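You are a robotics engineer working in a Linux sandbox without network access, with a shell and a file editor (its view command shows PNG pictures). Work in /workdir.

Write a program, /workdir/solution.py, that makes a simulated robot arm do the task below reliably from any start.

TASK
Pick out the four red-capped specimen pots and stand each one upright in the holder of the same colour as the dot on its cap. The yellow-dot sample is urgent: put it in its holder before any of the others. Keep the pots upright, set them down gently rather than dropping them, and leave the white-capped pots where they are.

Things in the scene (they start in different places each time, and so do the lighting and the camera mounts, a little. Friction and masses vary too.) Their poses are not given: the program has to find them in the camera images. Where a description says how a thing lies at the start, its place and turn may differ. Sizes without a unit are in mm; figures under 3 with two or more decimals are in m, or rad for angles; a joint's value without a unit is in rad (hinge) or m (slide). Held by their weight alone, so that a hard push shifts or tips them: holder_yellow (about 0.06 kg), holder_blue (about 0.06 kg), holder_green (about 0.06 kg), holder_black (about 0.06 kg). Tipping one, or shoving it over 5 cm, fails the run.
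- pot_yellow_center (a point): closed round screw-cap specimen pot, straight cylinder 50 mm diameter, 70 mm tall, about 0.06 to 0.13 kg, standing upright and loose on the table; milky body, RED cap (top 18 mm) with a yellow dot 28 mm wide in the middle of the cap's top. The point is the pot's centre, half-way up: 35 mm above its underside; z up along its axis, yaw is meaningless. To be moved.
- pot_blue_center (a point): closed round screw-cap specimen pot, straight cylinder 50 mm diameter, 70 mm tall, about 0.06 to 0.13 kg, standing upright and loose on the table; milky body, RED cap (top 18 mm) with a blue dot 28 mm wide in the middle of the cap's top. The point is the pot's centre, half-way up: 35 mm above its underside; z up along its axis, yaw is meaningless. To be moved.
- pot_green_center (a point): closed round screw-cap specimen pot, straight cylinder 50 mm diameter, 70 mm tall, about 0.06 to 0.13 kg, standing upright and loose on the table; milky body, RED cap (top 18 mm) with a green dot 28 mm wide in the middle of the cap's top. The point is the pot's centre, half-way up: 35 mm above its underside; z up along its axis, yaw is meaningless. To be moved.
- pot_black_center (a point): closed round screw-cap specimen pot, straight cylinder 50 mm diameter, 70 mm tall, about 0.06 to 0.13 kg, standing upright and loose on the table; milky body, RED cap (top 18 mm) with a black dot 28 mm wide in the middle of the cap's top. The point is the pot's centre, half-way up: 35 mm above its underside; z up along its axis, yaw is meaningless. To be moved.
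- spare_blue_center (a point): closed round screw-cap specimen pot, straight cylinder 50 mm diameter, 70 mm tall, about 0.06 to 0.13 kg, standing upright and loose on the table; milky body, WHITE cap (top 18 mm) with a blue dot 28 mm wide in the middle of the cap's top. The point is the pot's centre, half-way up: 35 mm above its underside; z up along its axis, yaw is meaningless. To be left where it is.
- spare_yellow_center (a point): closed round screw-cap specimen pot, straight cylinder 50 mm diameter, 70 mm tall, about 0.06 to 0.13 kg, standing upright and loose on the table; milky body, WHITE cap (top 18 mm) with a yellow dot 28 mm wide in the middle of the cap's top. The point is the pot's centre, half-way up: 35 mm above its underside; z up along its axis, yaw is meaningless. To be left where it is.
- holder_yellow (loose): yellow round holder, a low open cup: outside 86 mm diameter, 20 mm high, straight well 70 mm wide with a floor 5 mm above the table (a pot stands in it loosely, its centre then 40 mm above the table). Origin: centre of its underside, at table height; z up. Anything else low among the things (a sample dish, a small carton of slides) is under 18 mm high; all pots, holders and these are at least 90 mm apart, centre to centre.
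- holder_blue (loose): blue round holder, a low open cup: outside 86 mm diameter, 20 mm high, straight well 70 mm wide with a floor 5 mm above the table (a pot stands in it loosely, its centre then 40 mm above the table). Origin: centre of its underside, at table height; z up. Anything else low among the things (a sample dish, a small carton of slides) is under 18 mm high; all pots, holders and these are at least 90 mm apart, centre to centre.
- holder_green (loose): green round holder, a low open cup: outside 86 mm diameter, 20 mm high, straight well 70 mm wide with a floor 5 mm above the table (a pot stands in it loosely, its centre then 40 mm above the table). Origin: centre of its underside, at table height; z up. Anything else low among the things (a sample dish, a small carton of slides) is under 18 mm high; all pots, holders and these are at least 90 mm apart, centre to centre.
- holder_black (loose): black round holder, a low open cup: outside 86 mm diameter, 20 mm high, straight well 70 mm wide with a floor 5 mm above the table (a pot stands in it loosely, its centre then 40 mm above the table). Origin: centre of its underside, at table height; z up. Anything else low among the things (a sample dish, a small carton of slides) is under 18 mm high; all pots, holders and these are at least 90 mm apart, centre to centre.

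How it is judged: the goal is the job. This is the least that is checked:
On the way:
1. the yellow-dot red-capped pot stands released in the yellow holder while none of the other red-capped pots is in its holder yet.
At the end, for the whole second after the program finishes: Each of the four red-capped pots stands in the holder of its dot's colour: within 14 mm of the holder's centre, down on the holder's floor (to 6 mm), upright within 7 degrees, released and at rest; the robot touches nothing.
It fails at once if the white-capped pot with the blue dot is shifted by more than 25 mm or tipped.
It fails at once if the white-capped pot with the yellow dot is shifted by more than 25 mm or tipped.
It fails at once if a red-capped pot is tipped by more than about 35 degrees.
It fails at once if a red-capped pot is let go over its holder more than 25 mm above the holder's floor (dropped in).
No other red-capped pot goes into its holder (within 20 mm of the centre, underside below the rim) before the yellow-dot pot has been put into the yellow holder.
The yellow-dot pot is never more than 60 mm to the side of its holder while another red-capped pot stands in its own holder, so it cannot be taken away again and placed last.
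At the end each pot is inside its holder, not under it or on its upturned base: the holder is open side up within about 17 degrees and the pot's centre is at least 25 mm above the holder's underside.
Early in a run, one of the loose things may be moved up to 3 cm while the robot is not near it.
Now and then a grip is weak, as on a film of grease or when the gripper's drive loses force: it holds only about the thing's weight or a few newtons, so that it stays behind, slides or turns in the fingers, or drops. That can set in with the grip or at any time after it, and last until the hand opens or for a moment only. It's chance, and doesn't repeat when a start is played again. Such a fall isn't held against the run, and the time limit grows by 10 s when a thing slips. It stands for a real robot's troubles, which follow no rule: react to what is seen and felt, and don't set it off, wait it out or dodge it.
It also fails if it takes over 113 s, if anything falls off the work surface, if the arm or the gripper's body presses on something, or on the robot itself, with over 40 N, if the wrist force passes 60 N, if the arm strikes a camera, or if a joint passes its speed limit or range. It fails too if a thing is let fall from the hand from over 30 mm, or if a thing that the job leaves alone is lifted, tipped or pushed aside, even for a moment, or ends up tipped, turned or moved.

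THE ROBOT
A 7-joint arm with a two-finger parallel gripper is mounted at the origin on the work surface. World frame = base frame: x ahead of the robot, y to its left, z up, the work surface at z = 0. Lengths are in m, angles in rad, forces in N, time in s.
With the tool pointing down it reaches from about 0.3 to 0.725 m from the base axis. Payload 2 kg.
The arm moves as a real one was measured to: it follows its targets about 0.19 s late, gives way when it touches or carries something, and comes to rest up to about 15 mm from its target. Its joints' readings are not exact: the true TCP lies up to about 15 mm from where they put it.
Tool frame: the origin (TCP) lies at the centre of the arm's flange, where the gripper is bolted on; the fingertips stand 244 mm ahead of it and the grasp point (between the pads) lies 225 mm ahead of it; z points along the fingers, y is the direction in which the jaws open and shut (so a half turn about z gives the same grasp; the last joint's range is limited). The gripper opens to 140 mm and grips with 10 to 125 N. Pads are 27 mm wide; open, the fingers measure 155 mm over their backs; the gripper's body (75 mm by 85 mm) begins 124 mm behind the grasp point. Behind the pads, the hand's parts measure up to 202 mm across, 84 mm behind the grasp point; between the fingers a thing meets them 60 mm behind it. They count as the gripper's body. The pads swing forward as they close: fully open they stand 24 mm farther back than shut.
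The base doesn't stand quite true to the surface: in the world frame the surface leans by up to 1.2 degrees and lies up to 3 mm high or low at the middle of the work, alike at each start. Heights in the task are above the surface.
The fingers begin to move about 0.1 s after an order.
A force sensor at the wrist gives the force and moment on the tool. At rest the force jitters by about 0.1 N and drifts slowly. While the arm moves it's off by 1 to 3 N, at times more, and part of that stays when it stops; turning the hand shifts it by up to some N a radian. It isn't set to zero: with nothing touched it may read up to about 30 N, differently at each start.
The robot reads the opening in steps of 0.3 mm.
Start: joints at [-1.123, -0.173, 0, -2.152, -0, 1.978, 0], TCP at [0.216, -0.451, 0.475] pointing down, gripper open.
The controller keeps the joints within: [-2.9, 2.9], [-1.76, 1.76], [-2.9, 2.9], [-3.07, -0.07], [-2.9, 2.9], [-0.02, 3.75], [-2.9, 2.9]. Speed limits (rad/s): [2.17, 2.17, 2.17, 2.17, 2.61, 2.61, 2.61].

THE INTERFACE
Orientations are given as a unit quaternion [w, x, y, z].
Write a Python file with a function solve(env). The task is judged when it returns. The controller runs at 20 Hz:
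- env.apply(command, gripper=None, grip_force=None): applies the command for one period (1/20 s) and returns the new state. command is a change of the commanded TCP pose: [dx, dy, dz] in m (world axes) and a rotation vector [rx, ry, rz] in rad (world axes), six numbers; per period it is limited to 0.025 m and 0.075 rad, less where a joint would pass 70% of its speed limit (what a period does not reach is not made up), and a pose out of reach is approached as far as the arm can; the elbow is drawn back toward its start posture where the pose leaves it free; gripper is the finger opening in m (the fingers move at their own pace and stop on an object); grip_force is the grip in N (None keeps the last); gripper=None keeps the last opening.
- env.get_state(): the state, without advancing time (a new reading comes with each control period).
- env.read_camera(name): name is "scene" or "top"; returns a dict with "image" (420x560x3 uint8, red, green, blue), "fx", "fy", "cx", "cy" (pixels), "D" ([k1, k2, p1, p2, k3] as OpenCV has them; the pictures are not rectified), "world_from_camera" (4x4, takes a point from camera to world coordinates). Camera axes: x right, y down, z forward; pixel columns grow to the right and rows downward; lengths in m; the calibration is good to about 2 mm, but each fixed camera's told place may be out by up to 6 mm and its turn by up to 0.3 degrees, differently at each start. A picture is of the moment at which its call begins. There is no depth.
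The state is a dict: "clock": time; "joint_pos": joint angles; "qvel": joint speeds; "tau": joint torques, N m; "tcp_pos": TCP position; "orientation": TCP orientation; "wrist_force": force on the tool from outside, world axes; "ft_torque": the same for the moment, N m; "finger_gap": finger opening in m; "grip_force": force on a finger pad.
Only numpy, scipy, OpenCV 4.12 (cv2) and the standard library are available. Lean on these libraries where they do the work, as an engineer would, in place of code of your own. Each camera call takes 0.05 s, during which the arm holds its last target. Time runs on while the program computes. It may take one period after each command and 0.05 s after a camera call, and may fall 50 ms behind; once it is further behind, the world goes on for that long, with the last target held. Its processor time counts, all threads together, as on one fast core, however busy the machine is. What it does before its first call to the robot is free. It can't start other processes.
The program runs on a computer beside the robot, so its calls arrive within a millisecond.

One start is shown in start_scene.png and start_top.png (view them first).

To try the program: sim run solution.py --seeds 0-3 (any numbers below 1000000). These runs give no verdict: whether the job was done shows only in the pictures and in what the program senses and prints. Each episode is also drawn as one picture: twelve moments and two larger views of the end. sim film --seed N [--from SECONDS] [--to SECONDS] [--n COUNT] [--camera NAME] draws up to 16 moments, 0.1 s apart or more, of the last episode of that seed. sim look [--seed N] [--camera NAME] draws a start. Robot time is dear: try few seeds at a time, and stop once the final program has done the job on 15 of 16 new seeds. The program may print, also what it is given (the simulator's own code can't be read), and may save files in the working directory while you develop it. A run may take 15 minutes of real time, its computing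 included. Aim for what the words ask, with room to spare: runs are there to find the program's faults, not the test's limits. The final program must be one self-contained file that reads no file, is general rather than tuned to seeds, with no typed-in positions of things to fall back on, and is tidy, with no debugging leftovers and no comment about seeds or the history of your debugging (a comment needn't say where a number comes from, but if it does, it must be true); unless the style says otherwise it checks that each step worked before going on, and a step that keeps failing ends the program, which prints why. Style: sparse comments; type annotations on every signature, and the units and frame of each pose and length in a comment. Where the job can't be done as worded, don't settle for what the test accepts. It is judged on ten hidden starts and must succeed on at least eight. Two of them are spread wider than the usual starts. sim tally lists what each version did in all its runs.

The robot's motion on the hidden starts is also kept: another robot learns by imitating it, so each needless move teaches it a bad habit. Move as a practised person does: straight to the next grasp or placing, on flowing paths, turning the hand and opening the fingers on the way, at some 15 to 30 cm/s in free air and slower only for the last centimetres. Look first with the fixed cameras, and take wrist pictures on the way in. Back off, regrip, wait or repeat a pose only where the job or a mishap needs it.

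View /workdir/start_scene.png

View /workdir/start_top.png

```bash
cd /workdir; ls -la; sim --help; sim run --help; sim look --help; sim film --help; nproc; python3 -V
```

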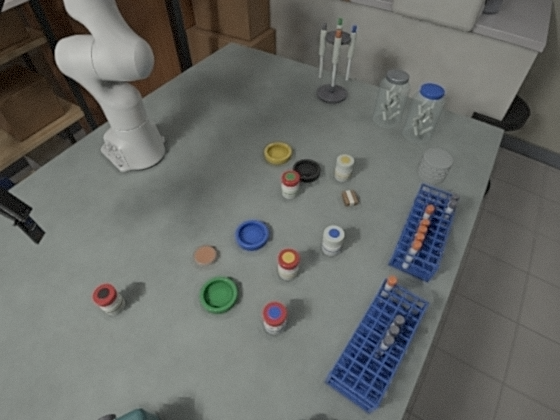

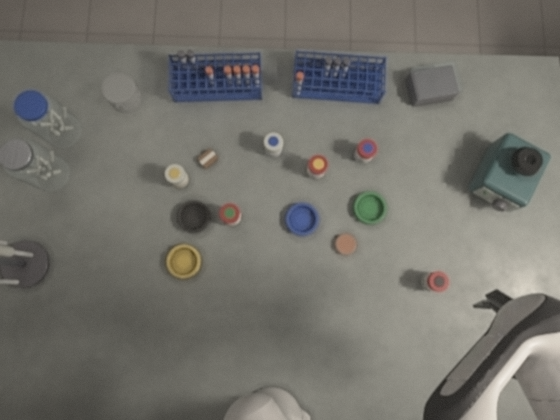

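```text
total 608
drwxr-xr-x  3 agent agent   4096 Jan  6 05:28 .
drwxr-xr-x 23 root  root    4096 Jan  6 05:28 ..
drwxr-xr-x  2 agent agent   4096 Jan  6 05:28 pics
-rw-r--r--  1 agent agent 334120 Jan  1  1970 start_scene.png
-rw-r--r--  1 agent agent 274111 Jan  1  1970 start_top.png
usage: sim [-h] {run,look,film,tally} ...

positional arguments:
  {run,look,film,tally}

options:
  -h, --help            show this help message and exit
usage: sim run [-h] [--seeds SEEDS] [--film] program

positional arguments:
  program

options:
  -h, --help     show this help message and exit
  --seeds SEEDS
  --film
usage: sim look [-h] [--seed SEED] [--camera CAMERA]

options:
  -h, --help       show this help message and exit
  --seed SEED
  --camera CAMERA
usage: sim film [-h] [--seed SEED] [--from START] [--to STOP] [--n N]
                [--camera CAMERA]

options:
  -h, --help       show this help message and exit
  --seed SEED
  --from START
  --to STOP
  --n N
  --camera CAMERA
4
Python 3.13.15
```

```bash
cd /workdir; mkdir -p data; cat > probe.py <<'E'
import numpy as np, pickle, os, glob, time
def solve(env):
    s=env.get_state()
    d={'state':s}
    for n in ('top','scene'):
        d[n]=[env.read_camera(n) for _ in range(3)]
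    k=len(glob.glob('data/p*.pkl'))
    pickle.dump(d,open(f'data/p{k:02d}_{os.getpid()}.pkl','wb'))
    np.set_printoptions(precision=4,suppress=True)
    print(s)
    for n in ('top','scene'):
        print({a:b for a,b in d[n][0].items() if a!='image'})
E
time sim run probe.py --seeds 0-1; ls data pics
```

```text
seed 0: ran (1.6 s)
  peaks (forces smoothed over 0.04 s; joint_speed as a share of its limit): {'wrist_N': 0.05, 'joint_speed': 0.0}
  printed:
    {'clock': 0.0, 'joint_pos': array([-1.123 , -0.1741,  0.0002, -2.1509, -0.    ,  1.9786,  0.    ]), 'qvel': array([-0.0024, -0.0008, -0.002 ,  0.0001,  0.0008,  0.0033,  0.0006]), 'tau': array([ -0.2003, -25.4246,  -0.397 ,  23.6357,   0.6435,   2.4588,
            -0.0348]), 'tcp_pos': array([ 0.2166, -0.4507,  0.4758]), 'orientation': array([ 0.0005,  0.8465, -0.5324,  0.0007]), 'wrist_force': array([  7.2818,  13.9714, -23.4005]), 'ft_torque': array([ 0.4183, -0.0203,  0.1162]), 'grip_force': 0.0, 'finger_gap': 0.139988}
    {'fx': 453.28484727106036, 'fy': 453.28484727106036, 'cx': 279.48409722917484, 'cy': 210.83015893440452, 'D': array([-0.,  0.,  0.,  0.,  0.]), 'world_from_camera': array([[-0.0073, -0.9789,  0.2042,  0.2918],
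           [-1.    ,  0.0061, -0.0068, -0.0007],
           [ 0.0054, -0.2042, -0.9789,  1.1696],
           [ 0.    ,  0.    ,  0.    ,  1.    ]])}
    {'fx': 339.79127812600166, 'fy': 339.79127812600166, 'cx': 278.7813995915855, 'cy': 209.59399646037625, 'D': array([-0.0791,  0.    ,  0.    ,  0.    ,  0.    ]), 'world_from_camera': array([[ 0.837 ,  0.4331, -0.3343,  0.811 ],
           [ 0.5471, -0.656 ,  0.52  , -0.4585],
           [ 0.0059, -0.6181, -0.7861,  0.7469],
           [ 0.    ,  0.    ,  0.    ,  1.    ]])}
seed 1: ran (1.6 s)
  peaks (forces smoothed over 0.04 s; joint_speed as a share of its limit): {'wrist_N': 0.05, 'joint_speed': 0.0}
  printed:
    {'clock': 0.0, 'joint_pos': array([-1.123 , -0.1741,  0.0002, -2.1509,  0.    ,  1.9786, -0.    ]), 'qvel': array([-0.002 ,  0.    ,  0.0024,  0.0021,  0.0011,  0.0015,  0.0012]), 'tau': array([ -0.1971, -25.4003,  -0.3853,  23.6646,   0.6651,   2.4682,
            -0.0352]), 'tcp_pos': array([ 0.2166, -0.4507,  0.4758]), 'orientation': array([ 0.0005,  0.8465, -0.5324,  0.0007]), 'wrist_force': array([  2.0739, -13.3365,  -6.0346]), 'ft_torque': array([ 0.0298, -0.002 , -0.0008]), 'grip_force': 0.0, 'finger_gap': 0.139988}
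    {'fx': 453.28484727106036, 'fy': 453.28484727106036, 'cx': 279.48409722917484, 'cy': 210.83015893440452, 'D': array([-0.,  0.,  0.,  0.,  0.]), 'world_from_camera': array([[-0.0413, -0.9764,  0.2122,  0.2742],
           [-0.9991,  0.0416, -0.003 ,  0.01  ],
           [-0.0059, -0.2121, -0.9772,  1.1904],
           [ 0.    ,  0.    ,  0.    ,  1.    ]])}
    {'fx': 339.79127812600166, 'fy': 339.79127812600166, 'cx': 278.7813995915855, 'cy': 209.59399646037625, 'D': array([-0.0791,  0.    ,  0.    ,  0.    ,  0.    ]), 'world_from_camera': array([[ 0.8468,  0.4083, -0.3408,  0.8142],
           [ 0.5317, -0.6351,  0.5603, -0.4801],
           [ 0.0123, -0.6557, -0.7549,  0.7086],
           [ 0.    ,  0.    ,  0.    ,  1.    ]])}
2 run
data:
p00_861.pkl
p01_862.pkl

pics:

real	0m3.352s
user	0m0.026s
sys	0m0.005s
```

```bash
cd /workdir; rm data/*; sed -i '/print/d;/for n in (.top.,.scene.):$/{x;s/^/x/;/xx/{x;d};x}' probe.py; cat probe.py; sim run probe.py --seeds 0-23 | tail -5; ls data pics; cat > mont.py <<'E'
import pickle,glob,cv2,numpy as np
fs=sorted(glob.glob('data/p*.pkl'))
for n in('top','scene'):
  for b in range(0,len(fs),12):
    ims=[pickle.load(open(f,'rb'))[n][0]['image'][:,:,::-1] for f in fs[b:b+12]]
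    cv2.imwrite(f'm_{n}{b}.png',np.vstack([np.hstack(ims[i:i+3]) for i in range(0,12,3)]))
E
python3 mont.py
```

```text
import numpy as np, pickle, os, glob, time
def solve(env):
    s=env.get_state()
    d={'state':s}
    for n in ('top','scene'):
        d[n]=[env.read_camera(n) for _ in range(3)]
    k=len(glob.glob('data/p*.pkl'))
    pickle.dump(d,open(f'data/p{k:02d}_{os.getpid()}.pkl','wb'))
seed 22: ran (1.6 s)
  peaks (forces smoothed over 0.04 s; joint_speed as a share of its limit): {'wrist_N': 0.05, 'joint_speed': 0.0}
seed 23: ran (1.6 s)
  peaks (forces smoothed over 0.04 s; joint_speed as a share of its limit): {'wrist_N': 0.05, 'joint_speed': 0.0}
24 run
data:
p00_1447.pkl
p01_1450.pkl
p02_1451.pkl
p03_1448.pkl
p04_1463.pkl
p05_1459.pkl
p06_2276.pkl
p07_2312.pkl
p08_2580.pkl
p09_2584.pkl
p10_3313.pkl
p11_3389.pkl
p12_3703.pkl
p13_3701.pkl
p14_4535.pkl
p15_4601.pkl
p16_4822.pkl
p17_4820.pkl
p18_5621.pkl
p19_5674.pkl
p20_5940.pkl
p21_5943.pkl
p22_6704.pkl
p23_6802.pkl

pics:
```

View /workdir/m_top0.png

View /workdir/m_top12.png

View /workdir/m_scene0.png

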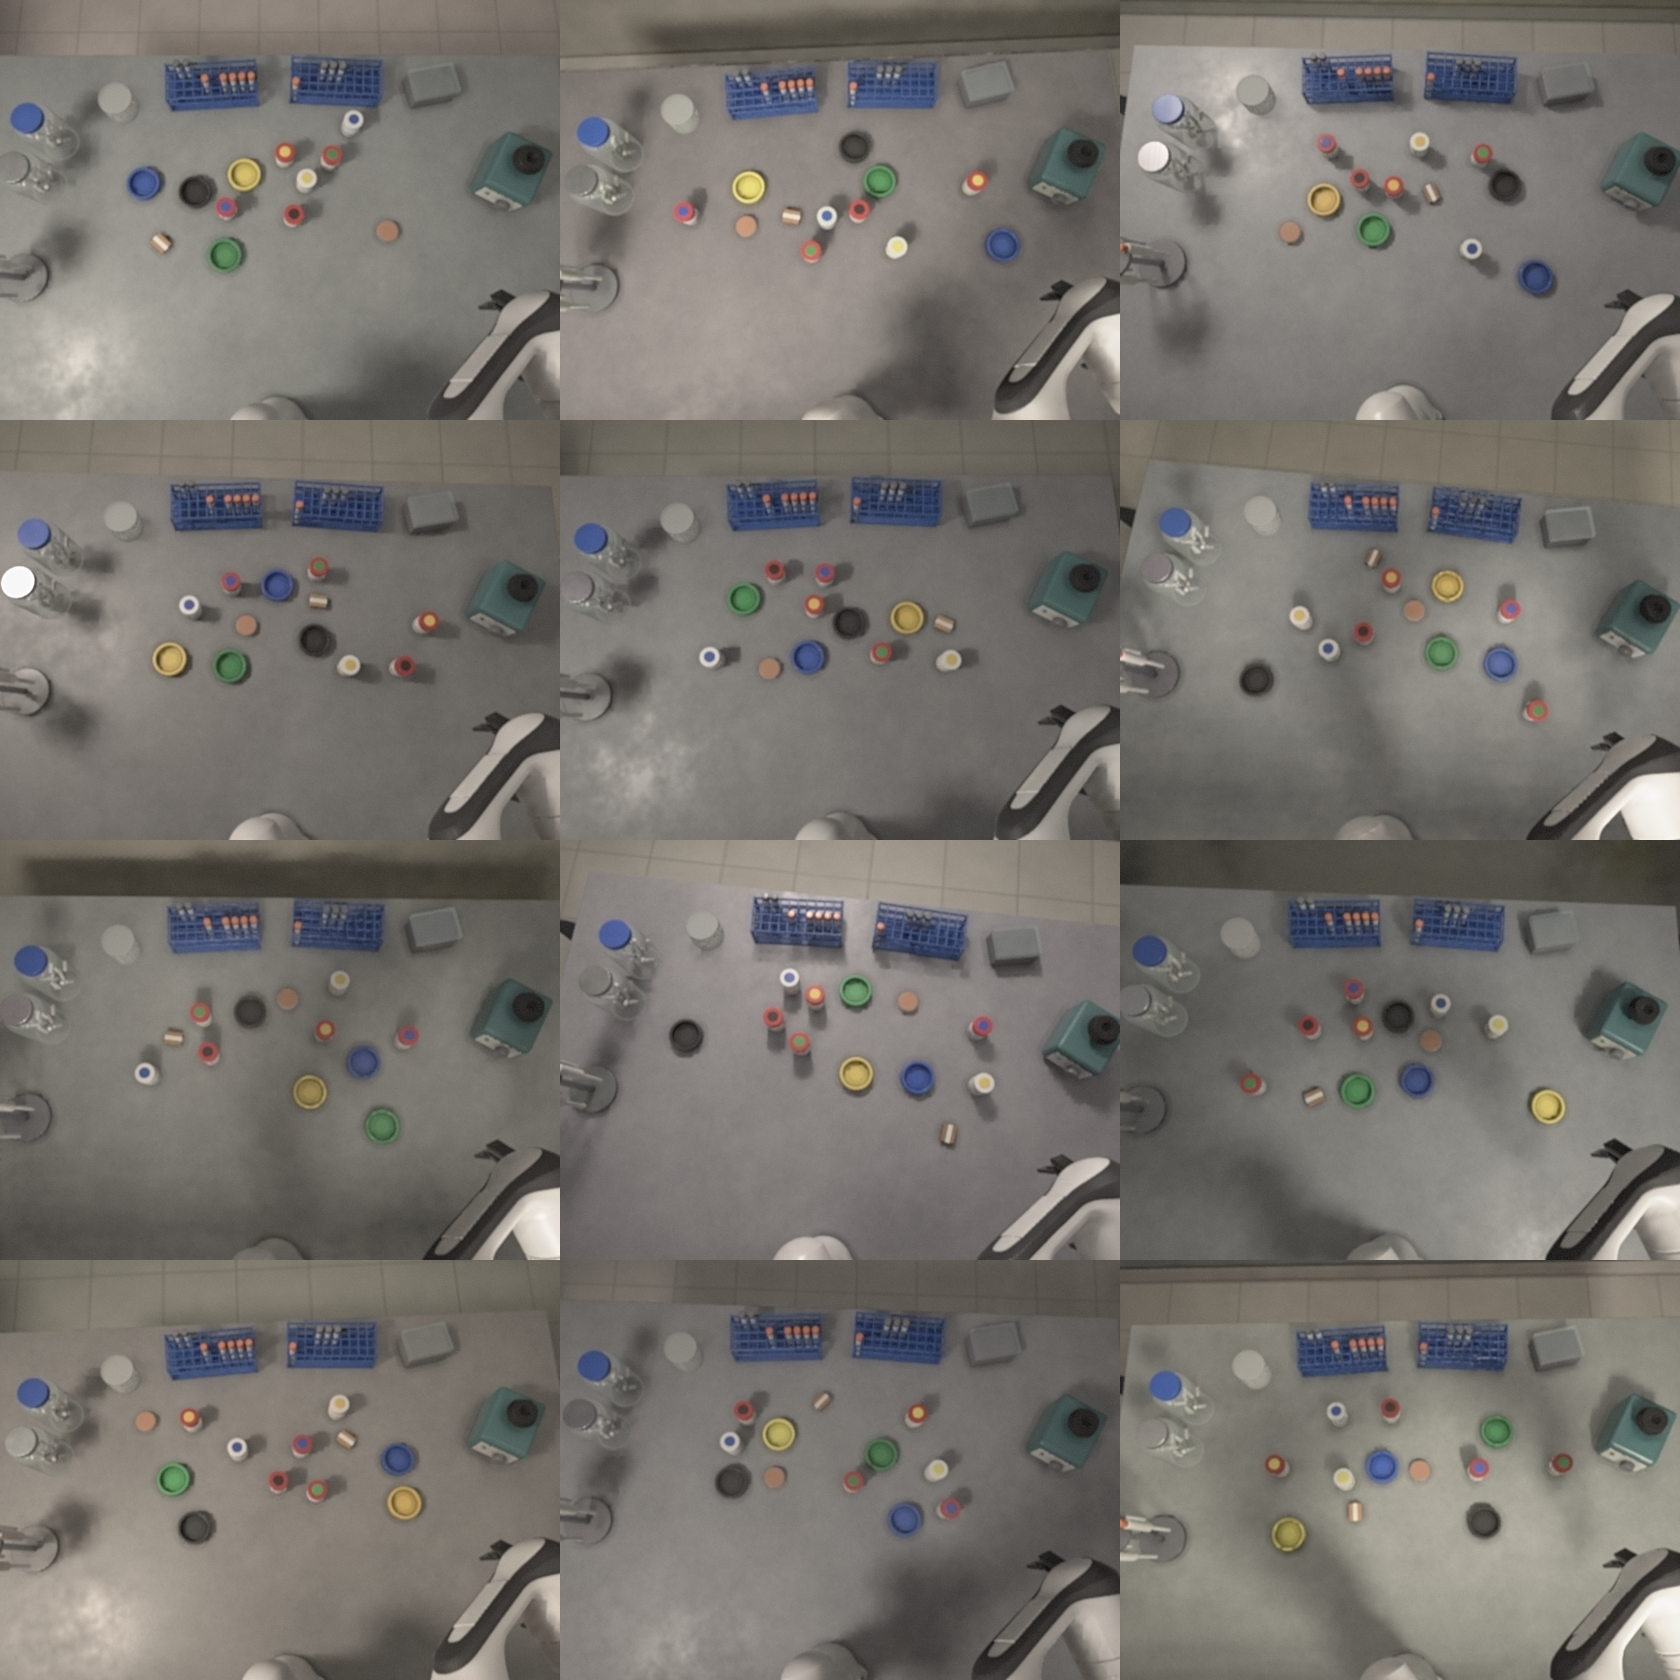

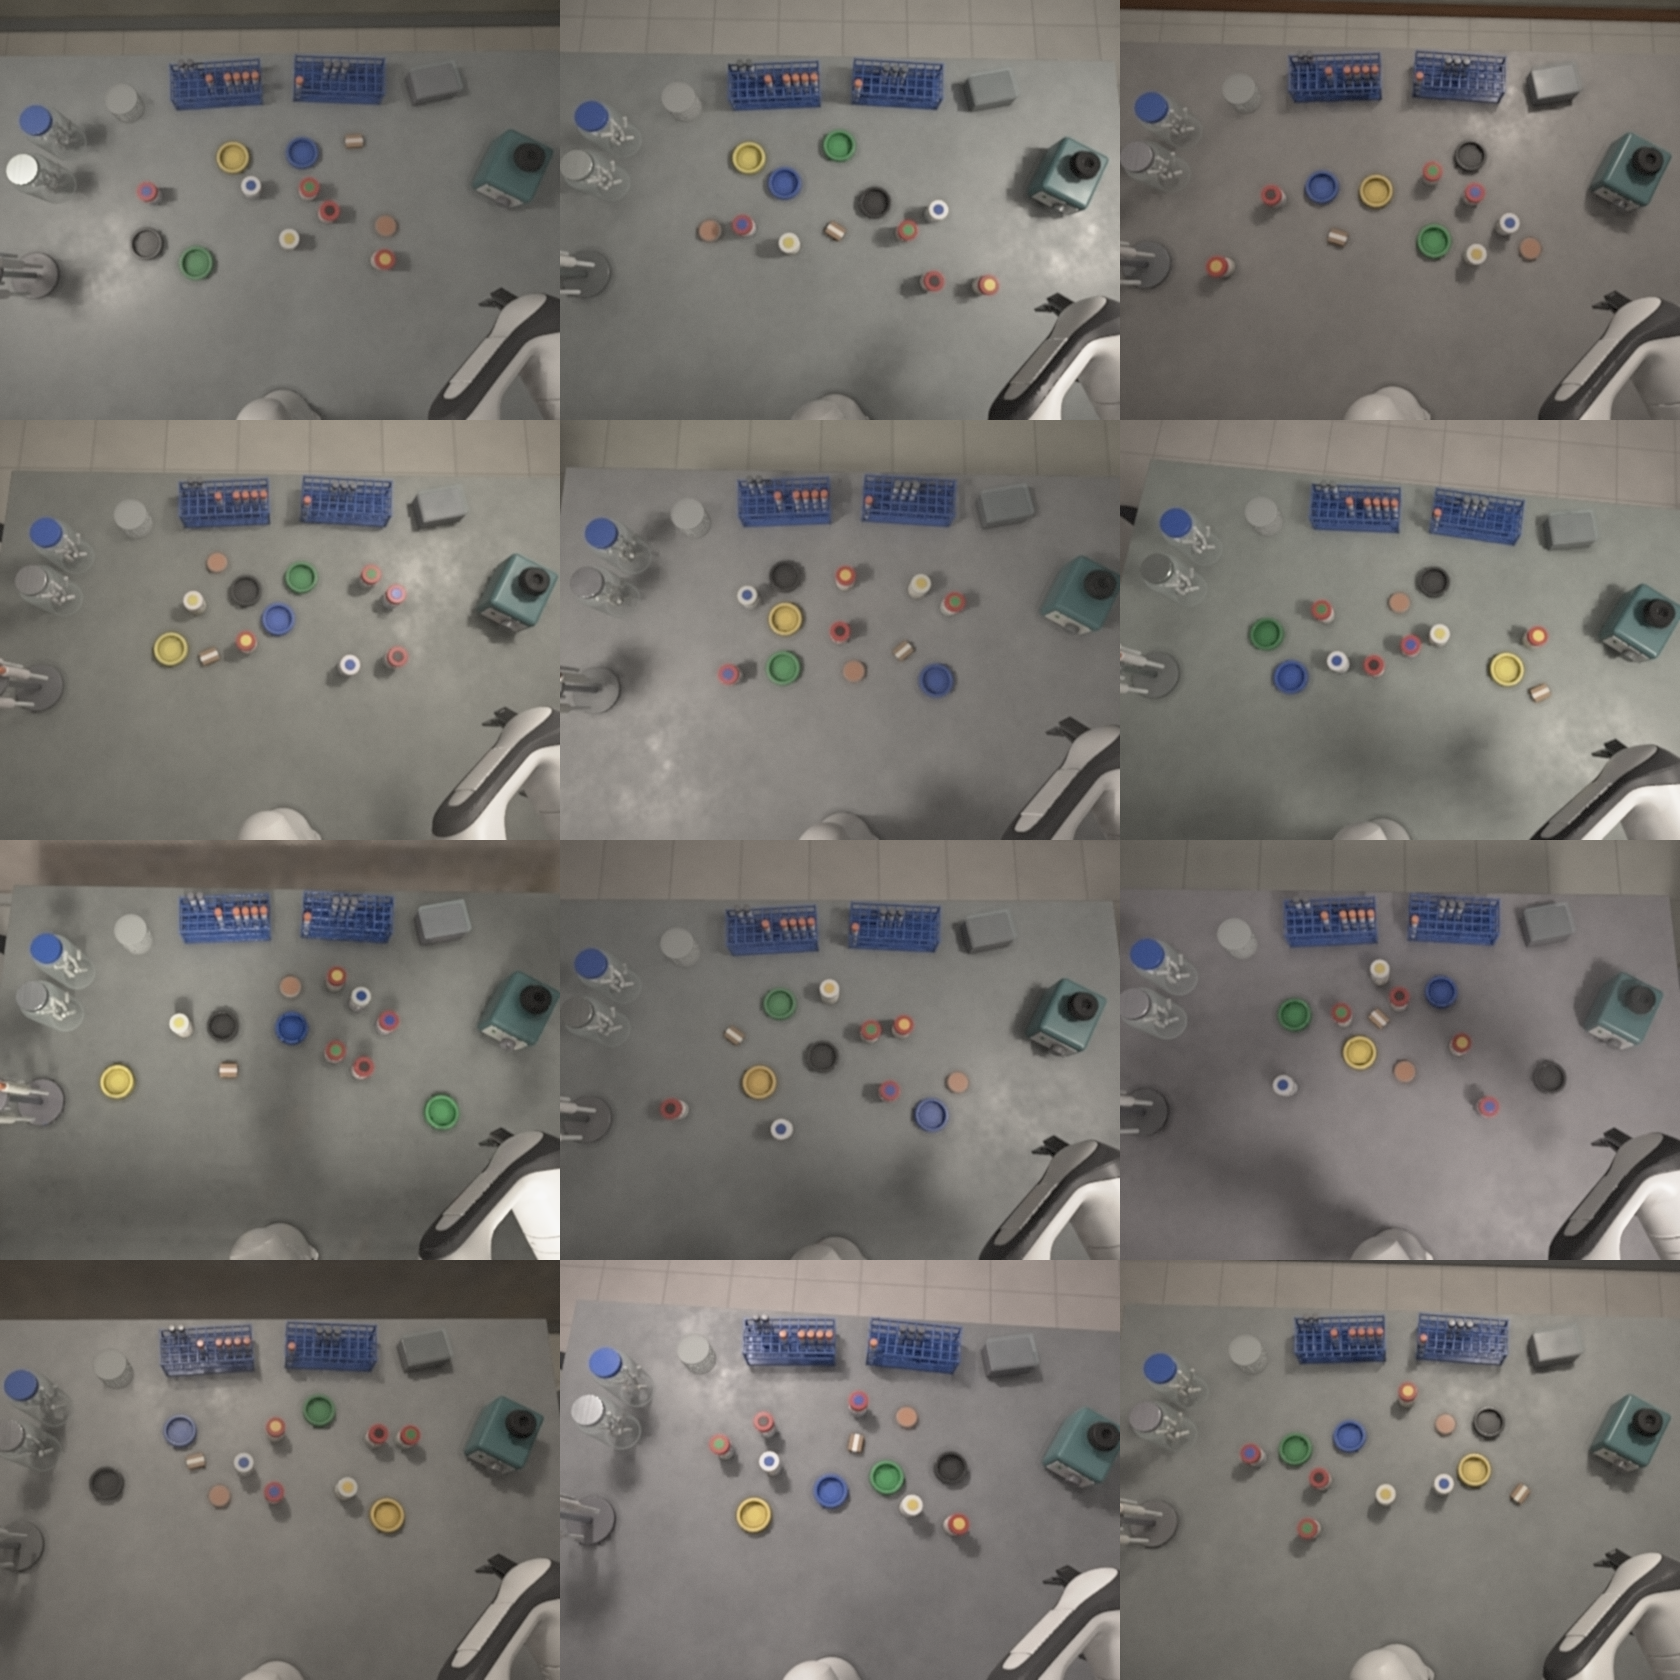

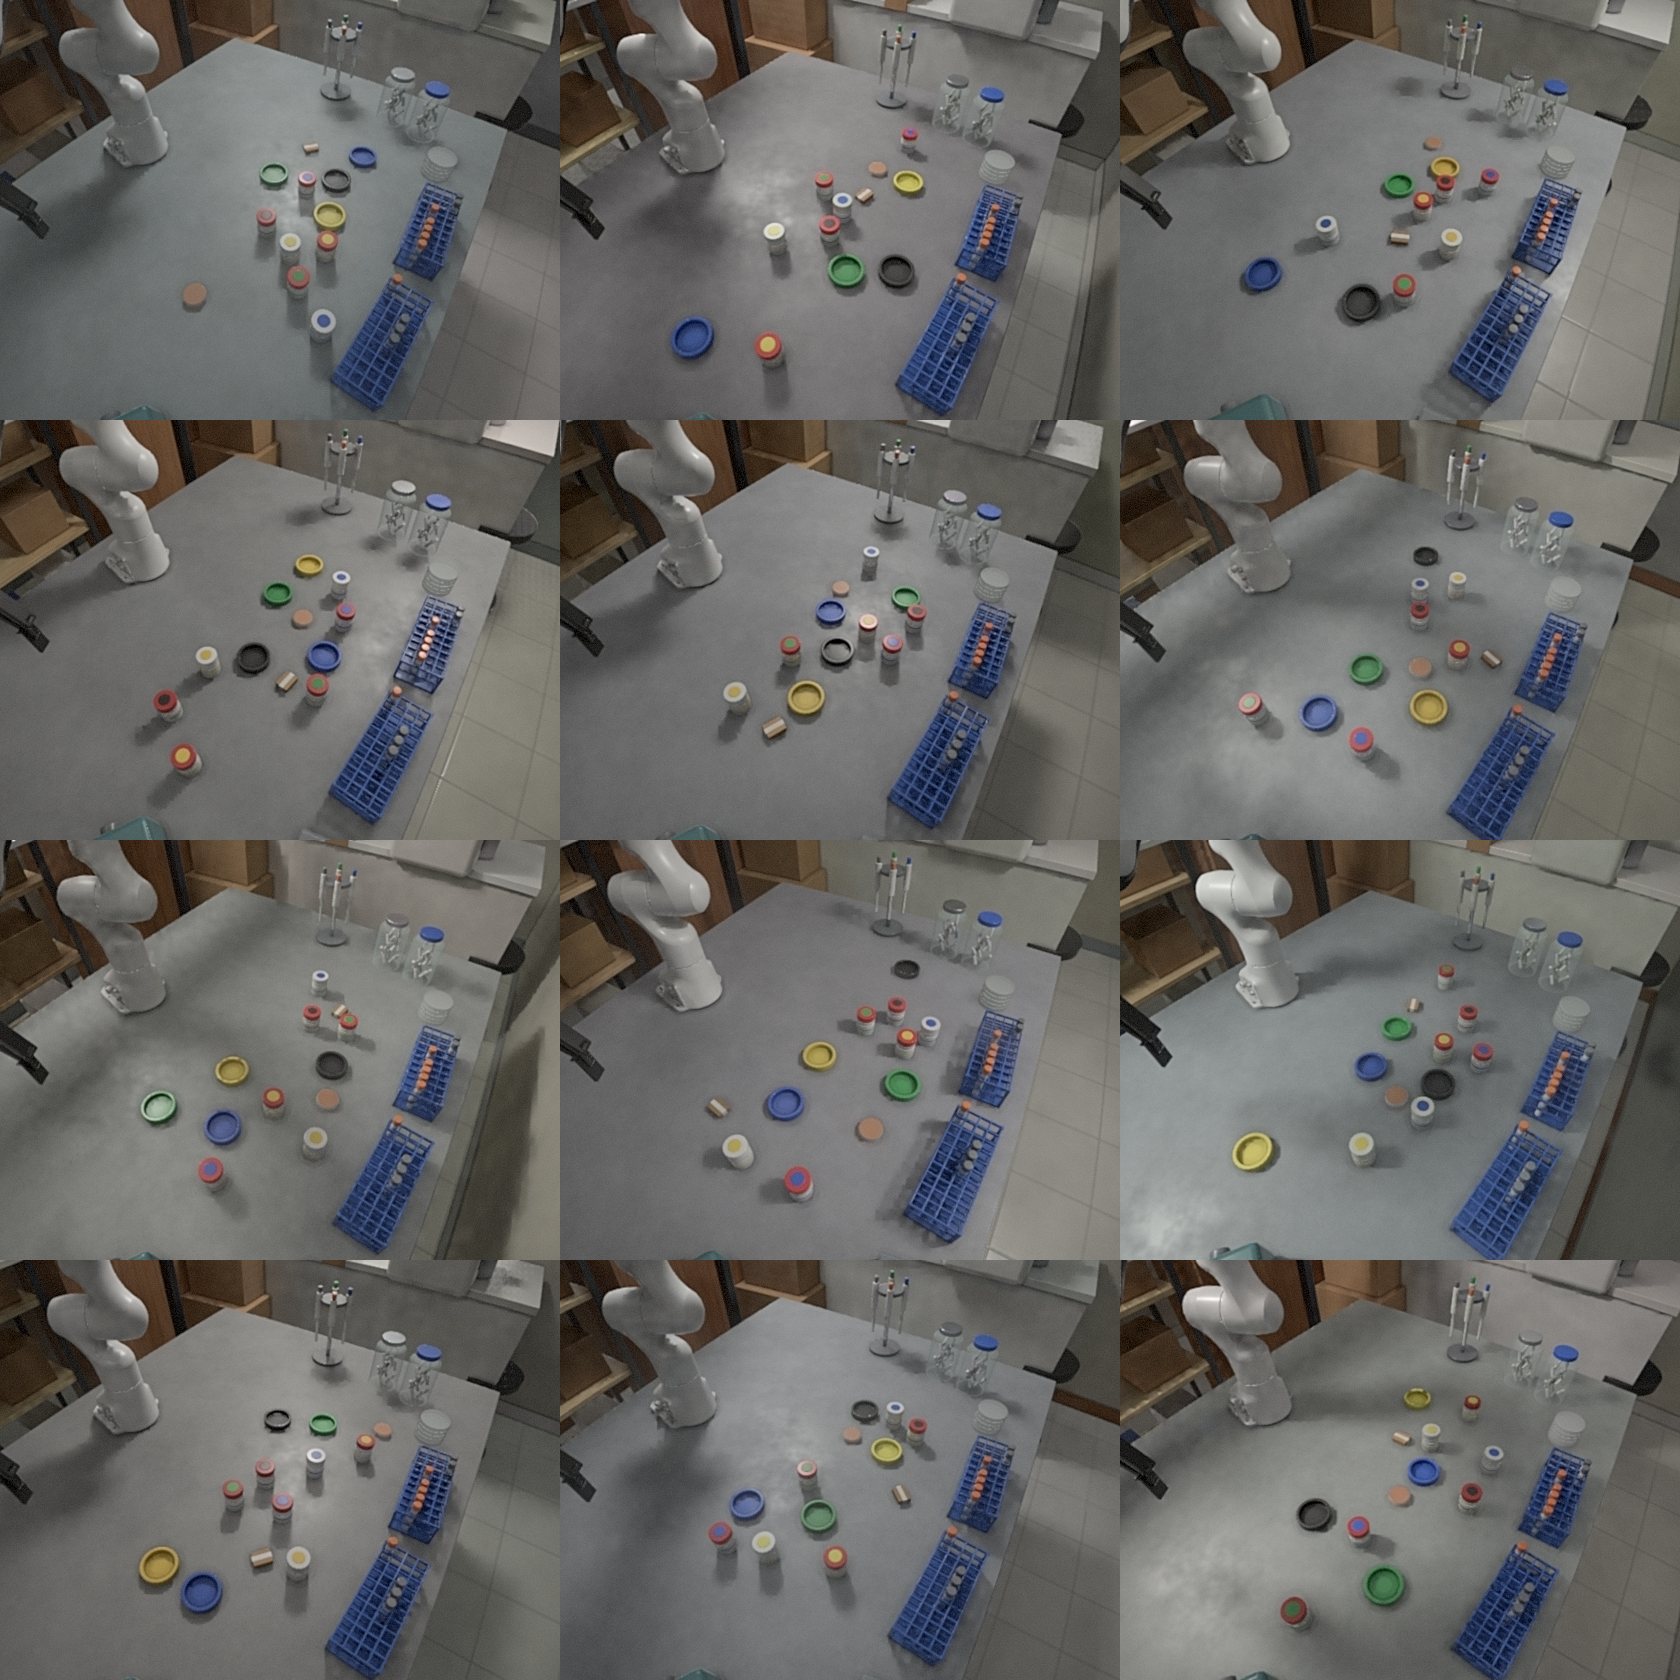

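```bash
cd /workdir; mkdir -p mv; cat > probe2.py <<'E'
import numpy as np, pickle, os, glob, time
from scipy.spatial.transform import Rotation as R
def rot(s): return R.from_quat(np.roll(s['orientation'],-1))
def solve(env):
    s=env.get_state(); log=[]; shots=[]
    p=s['tcp_pos'].copy(); r=rot(s)
    def shot(tag):
        st=env.get_state(); shots.append((tag,st,env.read_camera('scene'),env.read_camera('top')))
    def go(pt,yaw,g,v=0.25,hold=20):
        nonlocal p,r
        rt=R.from_euler('z',yaw)*R.from_euler('x',np.pi)
        p0,r0=p.copy(),r; dv=(rt*r0.inv()).as_rotvec()
        n=int(max(np.linalg.norm(pt-p0)/v*1.5,np.linalg.norm(dv)/0.9*1.5,0.6)*20)
        for i in range(1,n+hold+1):
            u=min(i/n,1); u=u*u*(3-2*u)
            pn=p0+u*(pt-p0); rn=R.from_rotvec(u*dv)*r0
            s=env.apply(np.r_[pn-p,(rn*r.inv()).as_rotvec()],gripper=g); p,r=pn,rn
            log.append((p.copy(),r.as_quat(),s))
        shot('x')
    shot('start')
    for x,y,z,yaw,g in [(0.42,-0.3,0.36,-0.6,0.085),(0.42,-0.3,0.36,0.4,0.085),(0.42,-0.3,0.36,-1.2,0.085),(0.62,-0.2,0.36,0.6,0.085),(0.62,-0.2,0.36,-0.6,0.14),(0.62,-0.2,0.36,-0.6,0.05),(0.55,0.05,0.36,0.4,0.085),(0.45,0.35,0.36,0.4,0.085),(0.45,0.35,0.36,-0.6,0.085),(0.65,0.2,0.36,1.2,0.085),(0.45,0.0,0.36,-0.2,0.085)]:
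        go(np.array([x,y,z]),yaw,g)
    k=len(glob.glob('mv/*.pkl'))
    pickle.dump((log,shots),open(f'mv/m{k}_{os.getpid()}.pkl','wb'))
E
sim run probe2.py --seeds 0-2; ls mv pics
cat > z.py <<'E'
import pickle,glob,cv2,numpy as np
log,shots=pickle.load(open(sorted(glob.glob('mv/*.pkl'))[0],'rb'))
for k,n in((2,'scene'),(3,'top')):
    ims=[s[k]['image'][:,:,::-1] for s in shots]
    cv2.imwrite(f'mv_{n}.png',np.vstack([np.hstack(ims[i:i+3]) for i in range(0,12,3)]))
E
python3 z.py
```

View /workdir/mv_scene.png

View /workdir/mv_top.png

```text
seed 0: ran (35.4 s)
  peaks (forces smoothed over 0.04 s; joint_speed as a share of its limit): {'wrist_N': 0.97, 'joint_speed': 0.41}
seed 1: ran (35.4 s)
  peaks (forces smoothed over 0.04 s; joint_speed as a share of its limit): {'wrist_N': 0.98, 'joint_speed': 0.41}
seed 2: ran (35.4 s)
  peaks (forces smoothed over 0.04 s; joint_speed as a share of its limit): {'wrist_N': 0.98, 'joint_speed': 0.41}
seed 0 drawn, picture: /workdir/pics/film_29_0.png
seed 1 drawn, picture: /workdir/pics/film_29_1.png
seed 2 drawn, picture: /workdir/pics/film_29_2.png
3 run
mv:
m0_7652.pkl
m1_7654.pkl
m2_7650.pkl

pics:
film_29_0.png
film_29_1.png
film_29_2.png
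```

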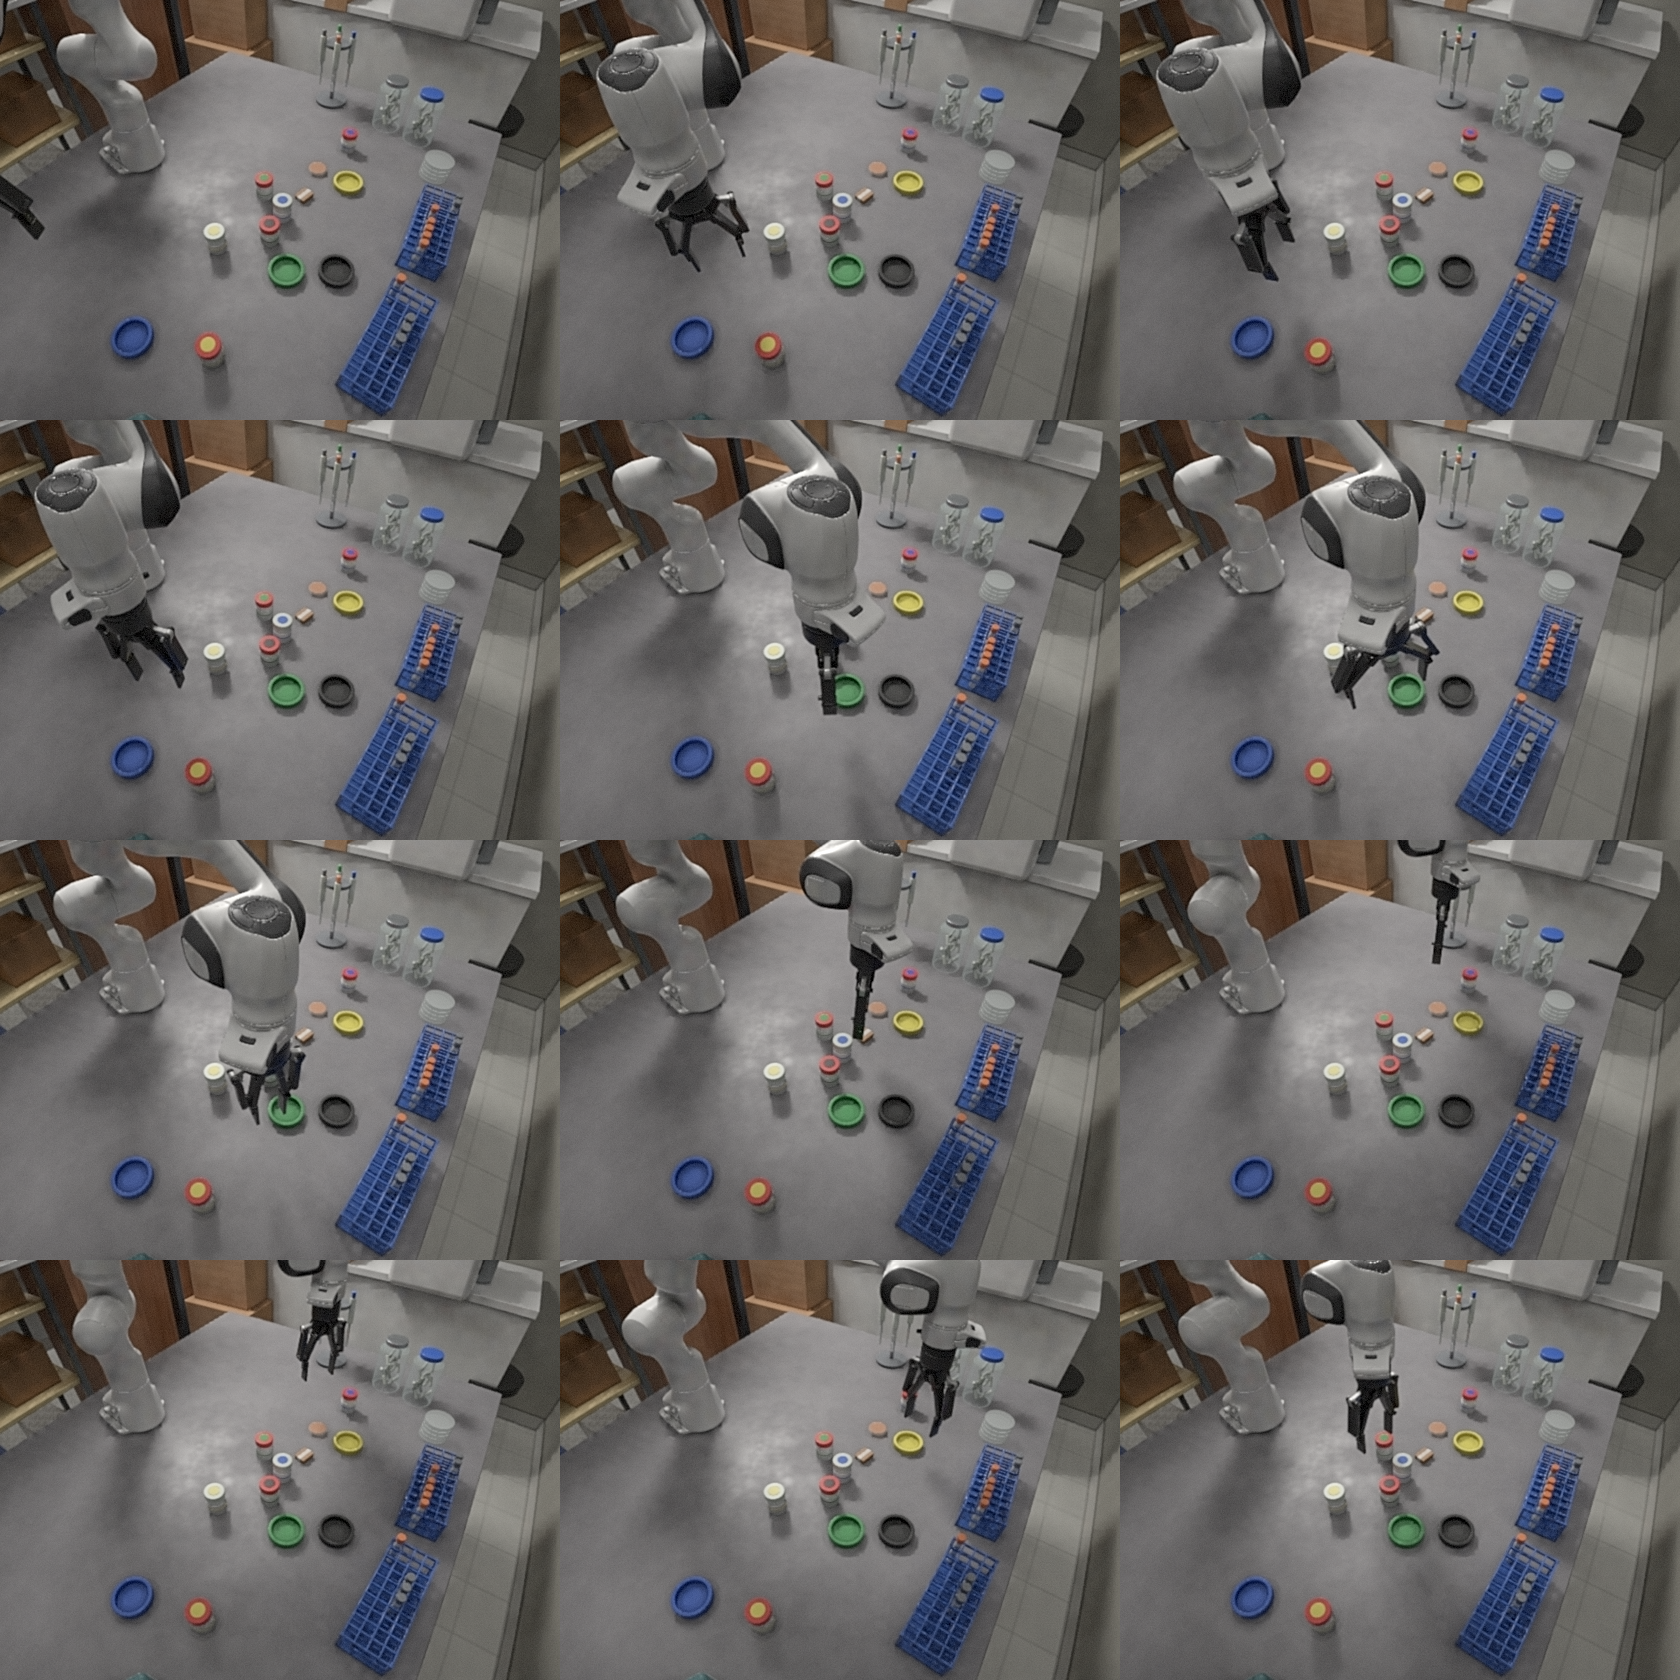

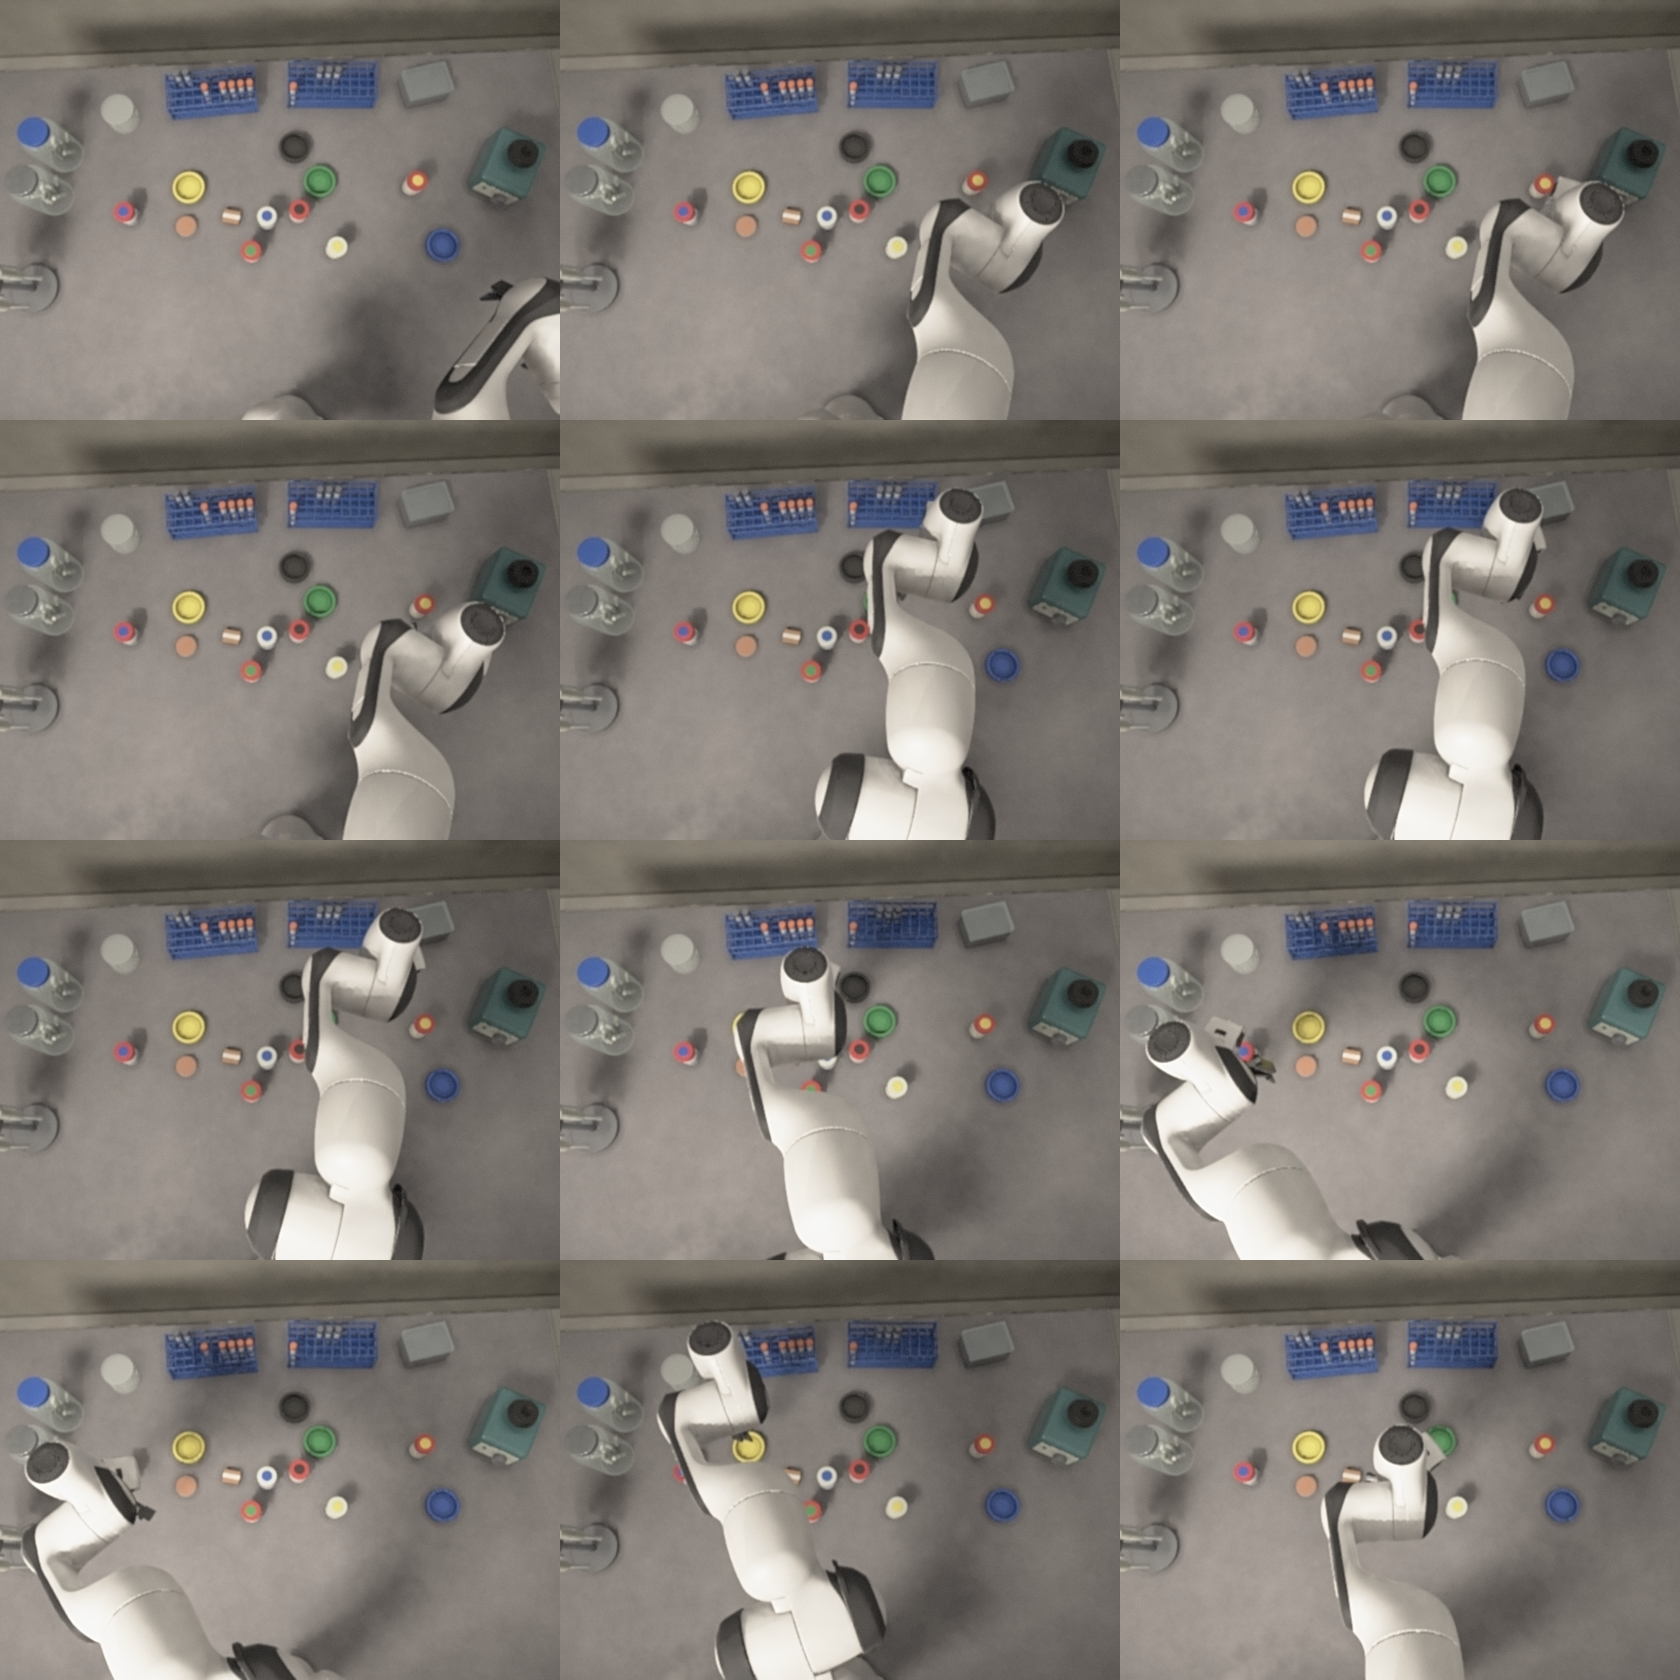

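```bash
cd /workdir; cat > common.py <<'E'
import pickle,glob,cv2,numpy as np
from scipy.spatial.transform import Rotation as R
np.set_printoptions(precision=4,suppress=True,linewidth=170)
def rot(s): return R.from_quat(np.roll(s['orientation'],-1))
def proj(c,P):
    T=np.linalg.inv(c['world_from_camera']);K=np.array([[c['fx'],0,c['cx']],[0,c['fy'],c['cy']],[0,0,1]])
    return cv2.projectPoints(np.asarray(P,float).reshape(-1,3),cv2.Rodrigues(T[:3,:3])[0],T[:3,3],K,c['D'])[0][:,0]
DH=[(0,.333,0),(0,0,-np.pi/2),(0,.316,np.pi/2),(.0825,0,np.pi/2),(-.0825,.384,-np.pi/2),(0,0,np.pi/2),(.088,.107,np.pi/2)]
def fk(q):
    T=np.eye(4);out=[]
    for (a,d,al),t in zip(DH,q):
        ca,sa,c,s=np.cos(al),np.sin(al),np.cos(t),np.sin(t)
        T=T@np.array([[c,-s,0,a],[s*ca,c*ca,-sa,-sa*d],[s*sa,c*sa,ca,ca*d],[0,0,0,1]]);out.append(T)
    return out
E
cat > z.py <<'E'
from common import *
import matplotlib; matplotlib.use('Agg'); import matplotlib.pyplot as plt
fig,ax=plt.subplots(4,1,figsize=(16,14))
for f in sorted(glob.glob('mv/*.pkl')):
    log,shots=pickle.load(open(f,'rb'))
    t=[l[2]['clock'] for l in log]
    P=np.array([l[0] for l in log]);Q=np.array([l[2]['tcp_pos'] for l in log])
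    e=Q[4:]-P[:-4]
    er=np.array([(rot(l[2])*R.from_quat(m[1]).inv()).as_rotvec() for l,m in zip(log[4:],log[:-4])])
    F=np.array([l[2]['wrist_force'] for l in log])
    for i,c in enumerate('rgb'):
        ax[0].plot(t[4:],e[:,i]*1e3,c);ax[1].plot(t[4:],er[:,i],c);ax[2].plot(t,F[:,i]-F[0,i],c)
    ax[3].plot(t,[l[2]['finger_gap'] for l in log])
    s=shots[3][1];T=fk(s['joint_pos'])[-1];print(T[:3,3]-s['tcp_pos'],(R.from_matrix(T[:3,:3]).inv()*rot(s)).as_rotvec())
for a in ax:a.grid()
plt.tight_layout();plt.savefig('o.png')
rows=[]
for f in sorted(glob.glob('mv/*.pkl')):
    log,shots=pickle.load(open(f,'rb'));row=[]
    for k in (1,2,4,6,7,9,11):
        _,s,c,_=shots[k];g=s['finger_gap']
        pts=[s['tcp_pos']+rot(s).apply([x,y*g/2,z]) for x in(-.0135,.0135) for y in(-1,1) for z in(.244,.18)]
        u=proj(c,pts);m=u.mean(0).astype(int)-[45,60]
        im=cv2.getRectSubPix(c['image'],(90,100),(m[0]+44.5,m[1]+49.5))[:,:,::-1]
        im=cv2.resize((255*(im/255)**.6).astype('uint8'),None,fx=3,fy=3,interpolation=cv2.INTER_CUBIC)
        for v in u: cv2.circle(im,tuple(((v-m+.5)*3).astype(int)),1,(0,0,255),-1)
        row.append(im)
    rows.append(np.hstack(row))
cv2.imwrite('o2.png',np.vstack(rows))
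E
python3 z.py
```

View /workdir/o.png

View /workdir/o2.png

```text
Traceback (most recent call last):
  File "/workdir/z.py", line 2, in <module>
    import matplotlib; matplotlib.use('Agg'); import matplotlib.pyplot as plt
    ^^^^^^^^^^^^^^^^^
ModuleNotFoundError: No module named 'matplotlib'
```

```text
The path /workdir/o.png does not exist. Please provide a valid path.
```

```text
The path /workdir/o2.png does not exist. Please provide a valid path.
```

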